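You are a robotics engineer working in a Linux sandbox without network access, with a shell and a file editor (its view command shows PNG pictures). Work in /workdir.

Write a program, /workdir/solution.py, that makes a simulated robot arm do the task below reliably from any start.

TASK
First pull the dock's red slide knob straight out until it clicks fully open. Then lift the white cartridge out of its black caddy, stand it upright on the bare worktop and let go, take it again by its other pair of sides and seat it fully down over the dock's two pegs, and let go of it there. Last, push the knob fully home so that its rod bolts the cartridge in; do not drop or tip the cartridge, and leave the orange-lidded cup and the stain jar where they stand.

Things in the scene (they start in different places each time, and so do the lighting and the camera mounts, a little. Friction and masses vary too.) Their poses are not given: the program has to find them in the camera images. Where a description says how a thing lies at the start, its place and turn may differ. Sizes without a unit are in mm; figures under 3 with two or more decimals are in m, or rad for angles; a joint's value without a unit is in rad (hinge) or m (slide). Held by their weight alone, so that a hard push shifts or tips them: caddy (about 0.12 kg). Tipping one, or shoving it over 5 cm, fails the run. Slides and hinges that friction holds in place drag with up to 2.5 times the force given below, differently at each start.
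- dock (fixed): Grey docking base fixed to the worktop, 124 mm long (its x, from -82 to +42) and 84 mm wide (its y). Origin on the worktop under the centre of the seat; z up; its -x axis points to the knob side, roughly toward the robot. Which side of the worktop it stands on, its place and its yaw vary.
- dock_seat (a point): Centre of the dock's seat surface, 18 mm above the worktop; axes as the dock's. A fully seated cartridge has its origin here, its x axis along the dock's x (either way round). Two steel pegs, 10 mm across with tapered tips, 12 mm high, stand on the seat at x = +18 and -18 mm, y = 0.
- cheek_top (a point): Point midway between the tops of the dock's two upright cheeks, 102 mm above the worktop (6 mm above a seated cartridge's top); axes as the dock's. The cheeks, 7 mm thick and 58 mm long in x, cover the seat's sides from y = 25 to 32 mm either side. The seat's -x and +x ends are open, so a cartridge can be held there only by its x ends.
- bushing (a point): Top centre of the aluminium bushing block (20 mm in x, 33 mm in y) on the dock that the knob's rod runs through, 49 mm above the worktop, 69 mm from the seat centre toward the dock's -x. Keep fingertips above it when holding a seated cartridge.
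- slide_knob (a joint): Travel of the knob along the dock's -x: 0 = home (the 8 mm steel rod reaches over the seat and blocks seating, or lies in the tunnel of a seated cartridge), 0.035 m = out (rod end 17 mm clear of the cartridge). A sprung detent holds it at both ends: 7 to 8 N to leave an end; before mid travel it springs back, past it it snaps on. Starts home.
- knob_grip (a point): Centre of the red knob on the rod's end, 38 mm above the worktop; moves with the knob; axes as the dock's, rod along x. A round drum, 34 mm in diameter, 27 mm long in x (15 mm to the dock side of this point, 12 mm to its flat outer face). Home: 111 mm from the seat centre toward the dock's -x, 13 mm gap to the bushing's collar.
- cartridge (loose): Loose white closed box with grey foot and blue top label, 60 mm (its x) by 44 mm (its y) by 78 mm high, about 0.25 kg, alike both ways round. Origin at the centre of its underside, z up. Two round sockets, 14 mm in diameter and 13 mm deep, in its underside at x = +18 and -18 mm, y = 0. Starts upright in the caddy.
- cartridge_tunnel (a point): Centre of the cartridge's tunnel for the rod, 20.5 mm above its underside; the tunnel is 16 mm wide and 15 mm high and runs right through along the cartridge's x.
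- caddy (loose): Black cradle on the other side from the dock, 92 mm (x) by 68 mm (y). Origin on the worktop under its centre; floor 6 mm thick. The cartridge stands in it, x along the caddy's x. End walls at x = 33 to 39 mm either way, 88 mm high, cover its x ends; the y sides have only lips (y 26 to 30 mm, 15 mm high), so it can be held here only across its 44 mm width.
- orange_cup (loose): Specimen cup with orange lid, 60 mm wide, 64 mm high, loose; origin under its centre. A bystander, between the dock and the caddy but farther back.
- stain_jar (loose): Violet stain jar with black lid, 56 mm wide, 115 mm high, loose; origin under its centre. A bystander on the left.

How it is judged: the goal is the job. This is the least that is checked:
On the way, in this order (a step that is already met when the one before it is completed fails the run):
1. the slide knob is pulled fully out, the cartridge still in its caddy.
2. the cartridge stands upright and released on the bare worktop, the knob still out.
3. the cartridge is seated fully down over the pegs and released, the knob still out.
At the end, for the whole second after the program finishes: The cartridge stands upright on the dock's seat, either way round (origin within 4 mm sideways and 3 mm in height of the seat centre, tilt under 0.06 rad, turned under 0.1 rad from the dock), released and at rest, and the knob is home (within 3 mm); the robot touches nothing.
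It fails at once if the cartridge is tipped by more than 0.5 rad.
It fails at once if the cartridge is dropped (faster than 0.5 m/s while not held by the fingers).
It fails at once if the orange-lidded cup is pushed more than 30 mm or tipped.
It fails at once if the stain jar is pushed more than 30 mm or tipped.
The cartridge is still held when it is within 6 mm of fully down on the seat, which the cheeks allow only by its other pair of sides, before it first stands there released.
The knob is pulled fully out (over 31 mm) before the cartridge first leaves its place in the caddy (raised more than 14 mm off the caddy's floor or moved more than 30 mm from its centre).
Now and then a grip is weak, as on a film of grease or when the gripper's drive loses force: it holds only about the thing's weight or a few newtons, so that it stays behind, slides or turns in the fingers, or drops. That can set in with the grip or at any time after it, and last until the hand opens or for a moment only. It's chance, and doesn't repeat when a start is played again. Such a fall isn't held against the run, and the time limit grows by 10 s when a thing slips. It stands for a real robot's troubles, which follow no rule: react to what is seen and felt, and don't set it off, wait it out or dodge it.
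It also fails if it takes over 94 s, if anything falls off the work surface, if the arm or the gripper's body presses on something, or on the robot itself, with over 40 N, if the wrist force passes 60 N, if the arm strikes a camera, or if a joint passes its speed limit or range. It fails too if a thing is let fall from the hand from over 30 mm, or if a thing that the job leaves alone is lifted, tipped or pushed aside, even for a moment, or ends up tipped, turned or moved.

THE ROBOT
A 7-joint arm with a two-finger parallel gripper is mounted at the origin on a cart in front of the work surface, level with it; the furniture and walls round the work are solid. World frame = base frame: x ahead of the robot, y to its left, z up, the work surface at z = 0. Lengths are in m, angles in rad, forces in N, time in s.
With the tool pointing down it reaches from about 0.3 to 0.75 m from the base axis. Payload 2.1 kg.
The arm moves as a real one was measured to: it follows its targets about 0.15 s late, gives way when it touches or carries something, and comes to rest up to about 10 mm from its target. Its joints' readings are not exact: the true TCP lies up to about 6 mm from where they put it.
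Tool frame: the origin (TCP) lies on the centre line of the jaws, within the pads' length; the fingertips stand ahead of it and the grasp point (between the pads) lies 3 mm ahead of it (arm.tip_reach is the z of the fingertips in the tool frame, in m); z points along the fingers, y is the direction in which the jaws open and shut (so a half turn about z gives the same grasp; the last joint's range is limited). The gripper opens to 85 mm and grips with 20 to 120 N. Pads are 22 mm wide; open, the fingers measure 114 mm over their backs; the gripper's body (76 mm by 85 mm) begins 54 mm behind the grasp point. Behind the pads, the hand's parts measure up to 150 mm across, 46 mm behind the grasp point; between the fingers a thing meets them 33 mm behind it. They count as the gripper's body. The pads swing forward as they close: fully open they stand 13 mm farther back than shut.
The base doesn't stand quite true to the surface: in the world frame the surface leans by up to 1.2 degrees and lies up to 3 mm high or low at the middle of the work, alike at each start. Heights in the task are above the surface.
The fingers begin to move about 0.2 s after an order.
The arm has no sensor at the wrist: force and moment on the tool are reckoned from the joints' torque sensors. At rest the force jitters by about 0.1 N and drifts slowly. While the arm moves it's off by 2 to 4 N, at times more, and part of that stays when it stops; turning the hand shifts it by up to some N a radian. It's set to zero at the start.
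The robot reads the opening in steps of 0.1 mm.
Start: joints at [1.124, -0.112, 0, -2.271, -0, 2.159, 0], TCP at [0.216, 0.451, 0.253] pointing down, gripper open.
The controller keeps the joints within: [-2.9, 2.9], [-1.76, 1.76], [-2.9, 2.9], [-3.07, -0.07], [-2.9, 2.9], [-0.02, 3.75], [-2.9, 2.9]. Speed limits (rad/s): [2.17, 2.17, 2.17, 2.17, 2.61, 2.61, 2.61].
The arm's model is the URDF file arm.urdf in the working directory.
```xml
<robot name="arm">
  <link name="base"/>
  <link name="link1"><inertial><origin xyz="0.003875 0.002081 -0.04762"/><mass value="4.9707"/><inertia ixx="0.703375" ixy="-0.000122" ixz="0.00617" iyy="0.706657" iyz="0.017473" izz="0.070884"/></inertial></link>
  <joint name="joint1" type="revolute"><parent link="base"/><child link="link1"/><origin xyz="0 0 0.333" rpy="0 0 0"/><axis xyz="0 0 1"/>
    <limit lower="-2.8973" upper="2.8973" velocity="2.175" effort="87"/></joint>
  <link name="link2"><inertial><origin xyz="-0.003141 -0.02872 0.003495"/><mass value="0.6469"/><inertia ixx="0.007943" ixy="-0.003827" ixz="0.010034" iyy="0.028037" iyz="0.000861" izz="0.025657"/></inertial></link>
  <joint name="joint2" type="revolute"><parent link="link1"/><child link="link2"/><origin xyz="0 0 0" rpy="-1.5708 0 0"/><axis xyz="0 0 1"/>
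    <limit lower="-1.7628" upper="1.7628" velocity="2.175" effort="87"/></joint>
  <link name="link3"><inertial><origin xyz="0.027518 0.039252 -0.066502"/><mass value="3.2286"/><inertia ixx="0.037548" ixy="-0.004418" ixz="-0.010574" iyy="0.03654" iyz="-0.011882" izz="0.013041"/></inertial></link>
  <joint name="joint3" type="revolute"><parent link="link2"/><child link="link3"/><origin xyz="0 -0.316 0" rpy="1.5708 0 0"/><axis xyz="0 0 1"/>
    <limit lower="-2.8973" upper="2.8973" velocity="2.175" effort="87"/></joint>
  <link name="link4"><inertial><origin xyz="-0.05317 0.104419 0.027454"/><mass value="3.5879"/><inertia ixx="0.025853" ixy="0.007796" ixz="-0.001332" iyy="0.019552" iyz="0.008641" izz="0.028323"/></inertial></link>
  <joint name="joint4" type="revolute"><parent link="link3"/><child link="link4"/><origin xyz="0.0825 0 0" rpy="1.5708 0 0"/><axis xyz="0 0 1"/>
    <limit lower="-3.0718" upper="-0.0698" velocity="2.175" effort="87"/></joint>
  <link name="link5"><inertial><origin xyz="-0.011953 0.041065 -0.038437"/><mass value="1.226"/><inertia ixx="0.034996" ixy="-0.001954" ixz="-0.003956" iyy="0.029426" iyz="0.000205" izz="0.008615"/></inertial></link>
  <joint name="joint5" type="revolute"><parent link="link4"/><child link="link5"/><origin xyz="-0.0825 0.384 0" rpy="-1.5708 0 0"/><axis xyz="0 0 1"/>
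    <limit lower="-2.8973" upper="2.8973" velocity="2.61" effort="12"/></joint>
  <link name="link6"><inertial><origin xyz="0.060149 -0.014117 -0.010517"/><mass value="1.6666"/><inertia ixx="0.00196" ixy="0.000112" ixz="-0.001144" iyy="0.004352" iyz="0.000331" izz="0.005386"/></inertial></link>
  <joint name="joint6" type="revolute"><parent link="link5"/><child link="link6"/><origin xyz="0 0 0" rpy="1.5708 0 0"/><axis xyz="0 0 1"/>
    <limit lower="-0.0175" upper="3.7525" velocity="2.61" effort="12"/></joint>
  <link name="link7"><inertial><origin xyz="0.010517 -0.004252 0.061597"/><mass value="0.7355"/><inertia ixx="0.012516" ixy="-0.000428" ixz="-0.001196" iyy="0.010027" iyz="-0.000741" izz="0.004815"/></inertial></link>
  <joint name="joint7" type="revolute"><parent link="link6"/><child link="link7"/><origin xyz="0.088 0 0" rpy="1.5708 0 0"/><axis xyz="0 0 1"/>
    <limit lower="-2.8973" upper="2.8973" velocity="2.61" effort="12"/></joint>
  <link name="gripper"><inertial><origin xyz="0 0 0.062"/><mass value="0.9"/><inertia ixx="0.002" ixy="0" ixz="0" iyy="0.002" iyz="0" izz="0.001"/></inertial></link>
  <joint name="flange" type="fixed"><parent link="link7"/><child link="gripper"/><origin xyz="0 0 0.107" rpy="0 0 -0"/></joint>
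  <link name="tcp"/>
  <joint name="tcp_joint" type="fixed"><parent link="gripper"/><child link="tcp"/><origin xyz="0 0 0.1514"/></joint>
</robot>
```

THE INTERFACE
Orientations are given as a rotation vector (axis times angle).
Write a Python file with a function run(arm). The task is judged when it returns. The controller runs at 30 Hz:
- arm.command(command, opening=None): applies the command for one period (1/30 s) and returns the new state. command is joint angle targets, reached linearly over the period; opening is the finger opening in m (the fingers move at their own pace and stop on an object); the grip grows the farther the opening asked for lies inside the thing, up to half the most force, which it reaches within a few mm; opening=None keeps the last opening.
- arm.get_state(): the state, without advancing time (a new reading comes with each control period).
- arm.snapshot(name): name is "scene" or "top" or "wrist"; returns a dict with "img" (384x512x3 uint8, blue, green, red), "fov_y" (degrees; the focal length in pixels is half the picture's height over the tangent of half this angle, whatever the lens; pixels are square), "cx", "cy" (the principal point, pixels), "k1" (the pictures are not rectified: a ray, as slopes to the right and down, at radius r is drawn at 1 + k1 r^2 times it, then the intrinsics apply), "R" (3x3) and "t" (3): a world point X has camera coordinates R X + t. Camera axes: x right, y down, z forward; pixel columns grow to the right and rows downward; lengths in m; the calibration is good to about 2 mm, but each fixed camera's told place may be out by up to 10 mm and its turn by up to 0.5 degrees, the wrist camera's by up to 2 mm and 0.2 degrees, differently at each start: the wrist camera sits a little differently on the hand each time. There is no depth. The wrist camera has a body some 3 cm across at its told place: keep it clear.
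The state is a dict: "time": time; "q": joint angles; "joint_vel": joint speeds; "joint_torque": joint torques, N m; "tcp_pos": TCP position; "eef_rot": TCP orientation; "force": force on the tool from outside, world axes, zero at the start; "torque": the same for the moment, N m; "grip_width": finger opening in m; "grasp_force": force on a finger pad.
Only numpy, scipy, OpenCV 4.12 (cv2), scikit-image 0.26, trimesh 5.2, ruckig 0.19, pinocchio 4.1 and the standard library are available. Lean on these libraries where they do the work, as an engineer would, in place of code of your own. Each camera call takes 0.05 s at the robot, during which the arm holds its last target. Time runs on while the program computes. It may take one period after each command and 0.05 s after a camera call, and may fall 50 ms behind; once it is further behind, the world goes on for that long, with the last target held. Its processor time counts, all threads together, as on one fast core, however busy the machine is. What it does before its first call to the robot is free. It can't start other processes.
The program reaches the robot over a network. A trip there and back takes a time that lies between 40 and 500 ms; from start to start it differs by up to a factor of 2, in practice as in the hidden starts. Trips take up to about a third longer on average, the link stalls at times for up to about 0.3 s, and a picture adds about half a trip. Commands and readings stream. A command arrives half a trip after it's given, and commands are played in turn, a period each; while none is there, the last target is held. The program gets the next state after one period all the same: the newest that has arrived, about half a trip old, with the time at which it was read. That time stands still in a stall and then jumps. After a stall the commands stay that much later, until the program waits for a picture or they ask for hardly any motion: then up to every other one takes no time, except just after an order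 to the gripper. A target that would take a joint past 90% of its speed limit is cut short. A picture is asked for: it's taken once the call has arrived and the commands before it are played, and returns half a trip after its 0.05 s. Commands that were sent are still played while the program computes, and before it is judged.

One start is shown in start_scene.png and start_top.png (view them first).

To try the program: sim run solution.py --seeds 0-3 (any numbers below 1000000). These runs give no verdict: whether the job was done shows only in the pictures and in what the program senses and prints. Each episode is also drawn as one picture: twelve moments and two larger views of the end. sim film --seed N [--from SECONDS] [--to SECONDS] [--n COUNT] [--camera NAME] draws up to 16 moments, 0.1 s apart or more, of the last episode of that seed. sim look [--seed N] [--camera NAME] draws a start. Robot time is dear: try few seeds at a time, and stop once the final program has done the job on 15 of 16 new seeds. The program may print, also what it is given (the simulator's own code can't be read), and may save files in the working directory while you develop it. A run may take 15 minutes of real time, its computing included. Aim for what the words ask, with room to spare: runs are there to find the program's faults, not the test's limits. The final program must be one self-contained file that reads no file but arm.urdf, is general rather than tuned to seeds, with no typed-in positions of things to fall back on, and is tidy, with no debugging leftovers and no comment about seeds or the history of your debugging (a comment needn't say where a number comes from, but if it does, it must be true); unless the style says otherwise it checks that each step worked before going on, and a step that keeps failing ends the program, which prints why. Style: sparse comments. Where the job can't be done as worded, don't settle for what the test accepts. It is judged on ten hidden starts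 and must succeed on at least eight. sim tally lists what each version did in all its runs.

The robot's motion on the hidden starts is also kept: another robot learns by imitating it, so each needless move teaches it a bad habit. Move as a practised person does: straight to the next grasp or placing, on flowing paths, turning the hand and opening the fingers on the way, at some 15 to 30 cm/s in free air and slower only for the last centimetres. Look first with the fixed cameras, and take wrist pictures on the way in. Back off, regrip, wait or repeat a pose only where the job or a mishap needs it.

View /workdir/start_scene.png

View /workdir/start_top.png

```bash
cd /workdir; ls -la; sim --help; nproc; python --version
```

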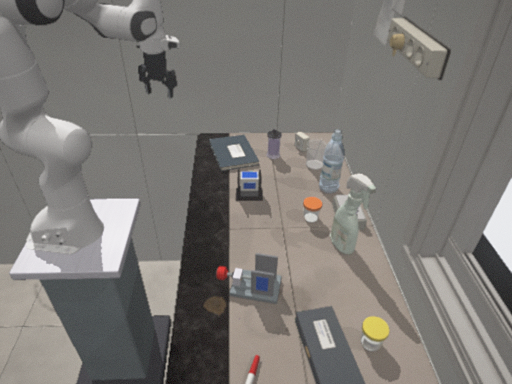

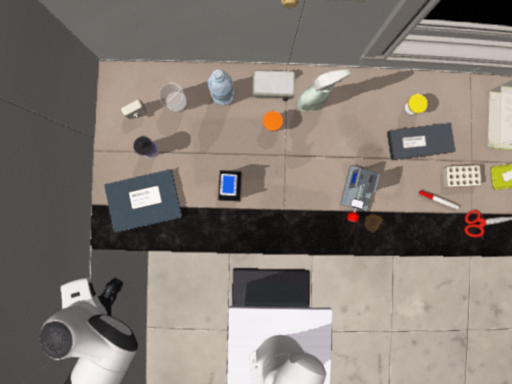

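```text
total 600
drwxr-xr-x  3 agent agent   4096 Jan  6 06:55 .
drwxr-xr-x 23 root  root    4096 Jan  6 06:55 ..
-rw-r--r--  1 agent agent   3563 Jan  1  1970 arm.urdf
drwxr-xr-x  2 agent agent   4096 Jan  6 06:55 pics
-rw-r--r--  1 agent agent 321060 Jan  1  1970 start_scene.png
-rw-r--r--  1 agent agent 273756 Jan  1  1970 start_top.png
usage: sim [-h] {run,look,film,tally} ...

positional arguments:
  {run,look,film,tally}

options:
  -h, --help            show this help message and exit
4
Python 3.13.15
```

```bash
cd /workdir; for c in run look film tally; do sim $c --help; done; ls pics; sim look --seed 1; sim look --seed 2 --camera wrist; ls pics
```

```text
usage: sim run [-h] [--seeds SEEDS] [--film] program

positional arguments:
  program

options:
  -h, --help     show this help message and exit
  --seeds SEEDS
  --film
usage: sim look [-h] [--seed SEED] [--camera CAMERA]

options:
  -h, --help       show this help message and exit
  --seed SEED
  --camera CAMERA
usage: sim film [-h] [--seed SEED] [--from START] [--to STOP] [--n N]
                [--camera CAMERA]

options:
  -h, --help       show this help message and exit
  --seed SEED
  --from START
  --to STOP
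  --n N
  --camera CAMERA
usage: sim tally [-h] [program]

positional arguments:
  program

options:
  -h, --help  show this help message and exit
picture: /workdir/pics/look_1.png
picture: /workdir/pics/look_2.png
look_1.png
look_2.png
```

View /workdir/pics/look_1.png

View /workdir/pics/look_2.png

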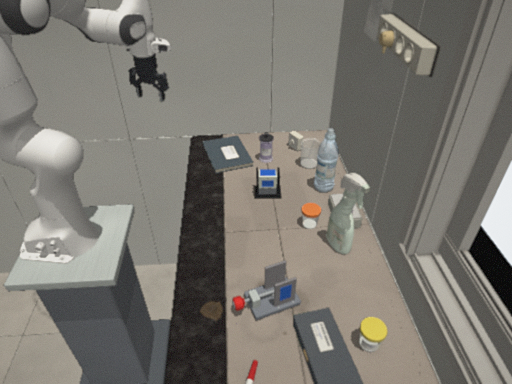

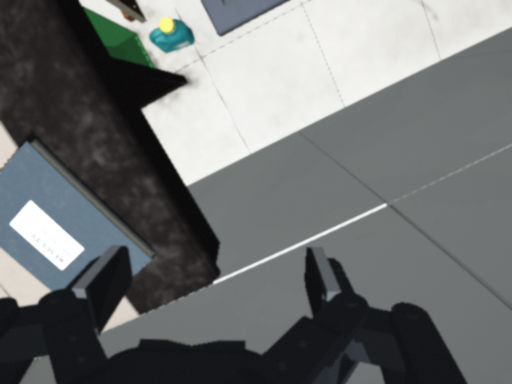

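```bash
cd /workdir; mkdir -p dev data; cat > dev/cap.py <<'E'
import pickle, os, time, numpy as np
def run(arm):
    print([a for a in dir(arm) if not a.startswith('_')], arm.tip_reach)
    s=arm.get_state(); d={'s':s}
    for n in ('top','scene','wrist'):
        d[n]=arm.snapshot(n); print(n, arm.get_state()['time'], {k:np.round(v,4).tolist() for k,v in d[n].items() if k!='img'})
    for i in range(3):
        s2=arm.command(s['q']); print(s2['time'])
    print(s)
    n=len(os.listdir('/workdir/data'))
    pickle.dump(d,open('/workdir/data/cap_%d.pkl'%time.time_ns(),'wb'))
E
sim run dev/cap.py --seeds 0-5; ls data pics
```

```text
seed 0: ran (1.83 s)
  peaks (forces smoothed over 0.04 s; joint_speed as a share of its limit): {'wrist_N': 0.04, 'joint_speed': 0.0}
  printed:
    ['IKError', 'command', 'get_state', 'snapshot', 'tip_reach'] 0.022
    top 0.1167 {'fov_y': 45.8886, 'cx': 262.0289, 'cy': 181.5818, 'k1': -0.1264, 'R': [[-0.0002, -0.9999, 0.013], [-0.9976, -0.0007, -0.0688], [0.0689, -0.013, -0.9975]], 't': [0.0953, 0.5618, 1.3693]}
    scene 0.2417 {'fov_y': 53.0094, 'cx': 257.5152, 'cy': 190.4466, 'k1': -0.0402, 'R': [[0.9968, -0.076, -0.0245], [-0.0665, -0.6194, -0.7822], [0.0443, 0.7813, -0.6225]], 't': [-0.5184, 0.1534, 1.1835]}
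    wrist 0.375 {'fov_y': 64.3292, 'cx': 253.9666, 'cy': 188.9866, 'k1': -0.0774, 'R': [[-0.9024, 0.431, 0.0006], [0.4112, 0.8606, 0.3005], [0.129, 0.2714, -0.9538]], 't': [-0.0177, -0.5151, 0.2296]}
    0.4083
    0.4417
    0.4667
    {'time': 0.0, 'q': array([ 1.12399147e+00, -1.12372628e-01,  1.21745934e-05, -2.27197880e+00,
           -8.10249392e-08,  2.15901287e+00,  1.64783532e-05]), 'joint_vel': array([-0.0022107 , -0.00066013, -0.00190958, -0.00039081,  0.00096949,
            0.00310443,  0.00031934]), 'joint_torque': array([ 1.33350251e-01, -2.57994539e+01,  6.27941032e-02,  2.26777177e+01,
            5.82360415e-01,  2.53551882e+00,  8.06045483e-03]), 'tcp_pos': array([0.21584106, 0.45050809, 0.25315048]), 'eef_rot': array([ 2.65812969e+00,  1.67390451e+00, -7.87322979e-04]), 'force': array([0., 0., 0.]), 'torque': array([-0.001766  , -0.00114232, -0.00265635]), 'grasp_force': 0.0, 'grip_width': 0.08536}
seed 1: ran (1.92 s)
  peaks (forces smoothed over 0.04 s; joint_speed as a share of its limit): {'wrist_N': 0.04, 'joint_speed': 0.0}
  printed:
    ['IKError', 'command', 'get_state', 'snapshot', 'tip_reach'] 0.022
    top 0.125 {'fov_y': 45.8886, 'cx': 262.0289, 'cy': 181.5818, 'k1': -0.1264, 'R': [[-0.0192, -0.9997, 0.0148], [-0.9988, 0.0185, -0.0449], [0.0446, -0.0156, -0.9989]], 't': [0.0923, 0.5213, 1.3753]}
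    scene 0.2917 {'fov_y': 53.0094, 'cx': 257.5152, 'cy': 190.4466, 'k1': -0.0402, 'R': [[0.9969, -0.0787, 0.0019], [-0.0478, -0.6241, -0.7799], [0.0626, 0.7774, -0.6259]], 't': [-0.5594, 0.1505, 1.157]}
    wrist 0.4417 {'fov_y': 64.3292, 'cx': 253.9666, 'cy': 188.9866, 'k1': -0.0774, 'R': [[-0.9024, 0.431, 0.0006], [0.4112, 0.8606, 0.3005], [0.129, 0.2714, -0.9538]], 't': [-0.0177, -0.5151, 0.2296]}
    0.475
    0.5167
    0.5417
    {'time': 0.0, 'q': array([ 1.12400209e+00, -1.12362895e-01, -2.63662149e-06, -2.27198937e+00,
            2.91913253e-06,  2.15904096e+00, -4.51381787e-06]), 'joint_vel': array([-0.00190531,  0.00011545,  0.0020748 ,  0.00141585,  0.00123164,
            0.00151923,  0.00091765]), 'joint_torque': array([ 1.35704412e-01, -2.57819368e+01,  7.12152579e-02,  2.26985699e+01,
            5.97964511e-01,  2.54224665e+00,  7.78618265e-03]), 'tcp_pos': array([0.2158433 , 0.45050949, 0.25314329]), 'eef_rot': array([ 2.65812344e+00,  1.67392884e+00, -7.80460233e-04]), 'force': array([0., 0., 0.]), 'torque': array([ 0.00262131, -0.00599744,  0.0017744 ]), 'grasp_force': 0.0, 'grip_width': 0.08536}
seed 2: ran (1.91 s)
  peaks (forces smoothed over 0.04 s; joint_speed as a share of its limit): {'wrist_N': 0.04, 'joint_speed': 0.0}
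  printed:
    ['IKError', 'command', 'get_state', 'snapshot', 'tip_reach'] 0.022
    top 0.2167 {'fov_y': 45.8886, 'cx': 262.0289, 'cy': 181.5818, 'k1': -0.1264, 'R': [[-0.03, -0.9995, 0.0058], [-0.9972, 0.0296, -0.0685], [0.0683, -0.0078, -0.9976]], 't': [0.1003, 0.5446, 1.3958]}
    scene 0.3333 {'fov_y': 53.0094, 'cx': 257.5152, 'cy': 190.4466, 'k1': -0.0402, 'R': [[0.9979, -0.0638, 0.0077], [-0.0343, -0.6293, -0.7764], [0.0544, 0.7746, -0.6302]], 't': [-0.5294, 0.1299, 1.1801]}
    wrist 0.45 {'fov_y': 64.3292, 'cx': 253.9666, 'cy': 188.9866, 'k1': -0.0774, 'R': [[-0.9024, 0.431, 0.0006], [0.4112, 0.8606, 0.3005], [0.129, 0.2714, -0.9538]], 't': [-0.0177, -0.5151, 0.2296]}
    0.4917
    0.525
    0.5583
    {'time': 0.0, 'q': array([ 1.12401639e+00, -1.12362532e-01,  4.19404696e-06, -2.27197979e+00,
           -8.63570409e-06,  2.15904948e+00,  2.56410214e-06]), 'joint_vel': array([ 0.00117952,  0.00094869,  0.00107151, -0.00191331,  0.00097383,
            0.00045364,  0.00027209]), 'joint_torque': array([ 1.33034234e-01, -2.57980156e+01,  4.50344235e-02,  2.26775266e+01,
            5.87159438e-01,  2.53670769e+00, -1.08871621e-02]), 'tcp_pos': array([0.21583819, 0.45051862, 0.2531482 ]), 'eef_rot': array([ 2.65810692e+00,  1.67395634e+00, -7.48193599e-04]), 'force': array([0., 0., 0.]), 'torque': array([ 0.00066017,  0.00344414, -0.00187581]), 'grasp_force': 0.0, 'grip_width': 0.08536}
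seed 3: ran (1.92 s)
  peaks (forces smoothed over 0.04 s; joint_speed as a share of its limit): {'wrist_N': 0.04, 'joint_speed': 0.0}
  printed:
    ['IKError', 'command', 'get_state', 'snapshot', 'tip_reach'] 0.022
    top 0.125 {'fov_y': 45.8886, 'cx': 262.0289, 'cy': 181.5818, 'k1': -0.1264, 'R': [[-0.0124, -0.9999, 0.0108], [-0.9986, 0.0118, -0.0525], [0.0523, -0.0114, -0.9986]], 't': [0.0852, 0.5385, 1.398]}
    scene 0.2833 {'fov_y': 53.0094, 'cx': 257.5152, 'cy': 190.4466, 'k1': -0.0402, 'R': [[0.9989, -0.0417, 0.0231], [-0.0081, -0.6264, -0.7795], [0.047, 0.7784, -0.626]], 't': [-0.5342, 0.1342, 1.1758]}
    wrist 0.4417 {'fov_y': 64.3292, 'cx': 253.9666, 'cy': 188.9866, 'k1': -0.0774, 'R': [[-0.9024, 0.431, 0.0006], [0.4112, 0.8606, 0.3005], [0.129, 0.2714, -0.9538]], 't': [-0.0177, -0.5151, 0.2296]}
    0.475
    0.5083
    0.5417
    {'time': 0.0, 'q': array([ 1.12400609e+00, -1.12364443e-01, -6.41363368e-06, -2.27198099e+00,
            1.72131832e-05,  2.15903537e+00,  5.91304433e-06]), 'joint_vel': array([ 8.94154304e-05,  1.36085854e-03, -5.92146138e-04, -1.42707018e-03,
           -3.79477786e-05, -1.33665747e-03, -2.47964002e-07]), 'joint_torque': array([ 1.50818754e-01, -2.57905351e+01,  5.41799584e-02,  2.26615290e+01,
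            5.86704023e-01,  2.54687511e+00,  1.14420963e-02]), 'tcp_pos': array([0.2158419 , 0.45051243, 0.25314737]), 'eef_rot': array([ 2.65814937e+00,  1.67391153e+00, -7.85017178e-04]), 'force': array([0., 0., 0.]), 'torque': array([-0.0017446 , -0.00242531, -0.00370871]), 'grasp_force': 0.0, 'grip_width': 0.08536}
seed 4: ran (1.8 s)
  peaks (forces smoothed over 0.04 s; joint_speed as a share of its limit): {'wrist_N': 0.04, 'joint_speed': 0.0}
  printed:
    ['IKError', 'command', 'get_state', 'snapshot', 'tip_reach'] 0.022
    top 0.1 {'fov_y': 45.8886, 'cx': 262.0289, 'cy': 181.5818, 'k1': -0.1264, 'R': [[-0.0356, -0.9992, 0.0174], [-0.9968, 0.0342, -0.0717], [0.071, -0.0199, -0.9973]], 't': [0.094, 0.5588, 1.3559]}
    scene 0.225 {'fov_y': 53.0094, 'cx': 257.5152, 'cy': 190.4466, 'k1': -0.0402, 'R': [[0.998, -0.0637, 0.0024], [-0.0395, -0.6478, -0.7608], [0.05, 0.7592, -0.649]], 't': [-0.5403, 0.1329, 1.1794]}
    wrist 0.35 {'fov_y': 64.3292, 'cx': 253.9666, 'cy': 188.9866, 'k1': -0.0774, 'R': [[-0.9024, 0.431, 0.0006], [0.4112, 0.8606, 0.3005], [0.129, 0.2714, -0.9538]], 't': [-0.0177, -0.5151, 0.2296]}
    0.3833
    0.4083
    0.45
    {'time': 0.0, 'q': array([ 1.12400460e+00, -1.12362448e-01,  1.19500218e-06, -2.27197248e+00,
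            5.13456175e-06,  2.15903464e+00, -1.71340163e-05]), 'joint_vel': array([-7.26126435e-04, -7.22609585e-04, -1.13877422e-03,  1.01717306e-04,
            7.63011510e-04, -4.84309721e-04, -5.66269816e-06]), 'joint_torque': array([ 1.39320584e-01, -2.58121923e+01,  4.77786066e-02,  2.26807391e+01,
            5.78735233e-01,  2.55976872e+00, -1.51307006e-02]), 'tcp_pos': array([0.21584237, 0.45051563, 0.25315017]), 'eef_rot': array([ 2.65811421e+00,  1.67395588e+00, -7.68191984e-04]), 'force': array([0., 0., 0.]), 'torque': array([ 0.00688863, -0.0049477 ,  0.0073976 ]), 'grasp_force': 0.0, 'grip_width': 0.08536}
seed 5: ran (1.93 s)
  peaks (forces smoothed over 0.04 s; joint_speed as a share of its limit): {'wrist_N': 0.04, 'joint_speed': 0.0}
  printed:
    ['IKError', 'command', 'get_state', 'snapshot', 'tip_reach'] 0.022
    top 0.1 {'fov_y': 45.8886, 'cx': 262.0289, 'cy': 181.5818, 'k1': -0.1264, 'R': [[-0.0226, -0.9996, 0.0141], [-0.9967, 0.0214, -0.0782], [0.0779, -0.0158, -0.9968]], 't': [0.0914, 0.5474, 1.3847]}
    scene 0.375 {'fov_y': 53.0094, 'cx': 257.5152, 'cy': 190.4466, 'k1': -0.0402, 'R': [[0.9956, -0.0933, -0.011], [-0.0665, -0.6167, -0.7844], [0.0664, 0.7817, -0.6202]], 't': [-0.5502, 0.1762, 1.1466]}
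    wrist 0.4917 {'fov_y': 64.3292, 'cx': 253.9666, 'cy': 188.9866, 'k1': -0.0774, 'R': [[-0.9024, 0.431, 0.0006], [0.4112, 0.8606, 0.3005], [0.129, 0.2714, -0.9538]], 't': [-0.0177, -0.5151, 0.2296]}
    0.525
    0.5583
    0.5833
    {'time': 0.0, 'q': array([ 1.12400689e+00, -1.12373709e-01, -1.56655428e-06, -2.27199719e+00,
            7.15209257e-06,  2.15902130e+00, -2.03507254e-05]), 'joint_vel': array([-0.00114664, -0.00164643,  0.00045504, -0.00042337,  0.00088259,
           -0.00269991, -0.00121648]), 'joint_torque': array([ 1.46626962e-01, -2.58164469e+01,  6.38333941e-02,  2.26534659e+01,
            5.75574214e-01,  2.53235732e+00,  1.52089576e-02]), 'tcp_pos': array([0.21583685, 0.4505044 , 0.25314342]), 'eef_rot': array([ 2.65810216e+00,  1.67395135e+00, -8.05466346e-04]), 'force': array([0., 0., 0.]), 'torque': array([-0.00058217,  0.00155828,  0.00249794]), 'grasp_force': 0.0, 'grip_width': 0.08536}
seed 0 drawn, picture: /workdir/pics/film_6_0.png
seed 1 drawn, picture: /workdir/pics/film_6_1.png
seed 2 drawn, picture: /workdir/pics/film_6_2.png
seed 3 drawn, picture: /workdir/pics/film_6_3.png
seed 4 drawn, picture: /workdir/pics/film_6_4.png
seed 5 drawn, picture: /workdir/pics/film_6_5.png
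6 run
data:
cap_1799218603488904550.pkl
cap_1799218604188787565.pkl
cap_1799218607586308472.pkl
cap_1799218607676910660.pkl
cap_1799218612188878688.pkl
cap_1799218613307018187.pkl

pics:
film_6_0.png
film_6_1.png
film_6_2.png
film_6_3.png
film_6_4.png
film_6_5.png
look_1.png
look_2.png
```

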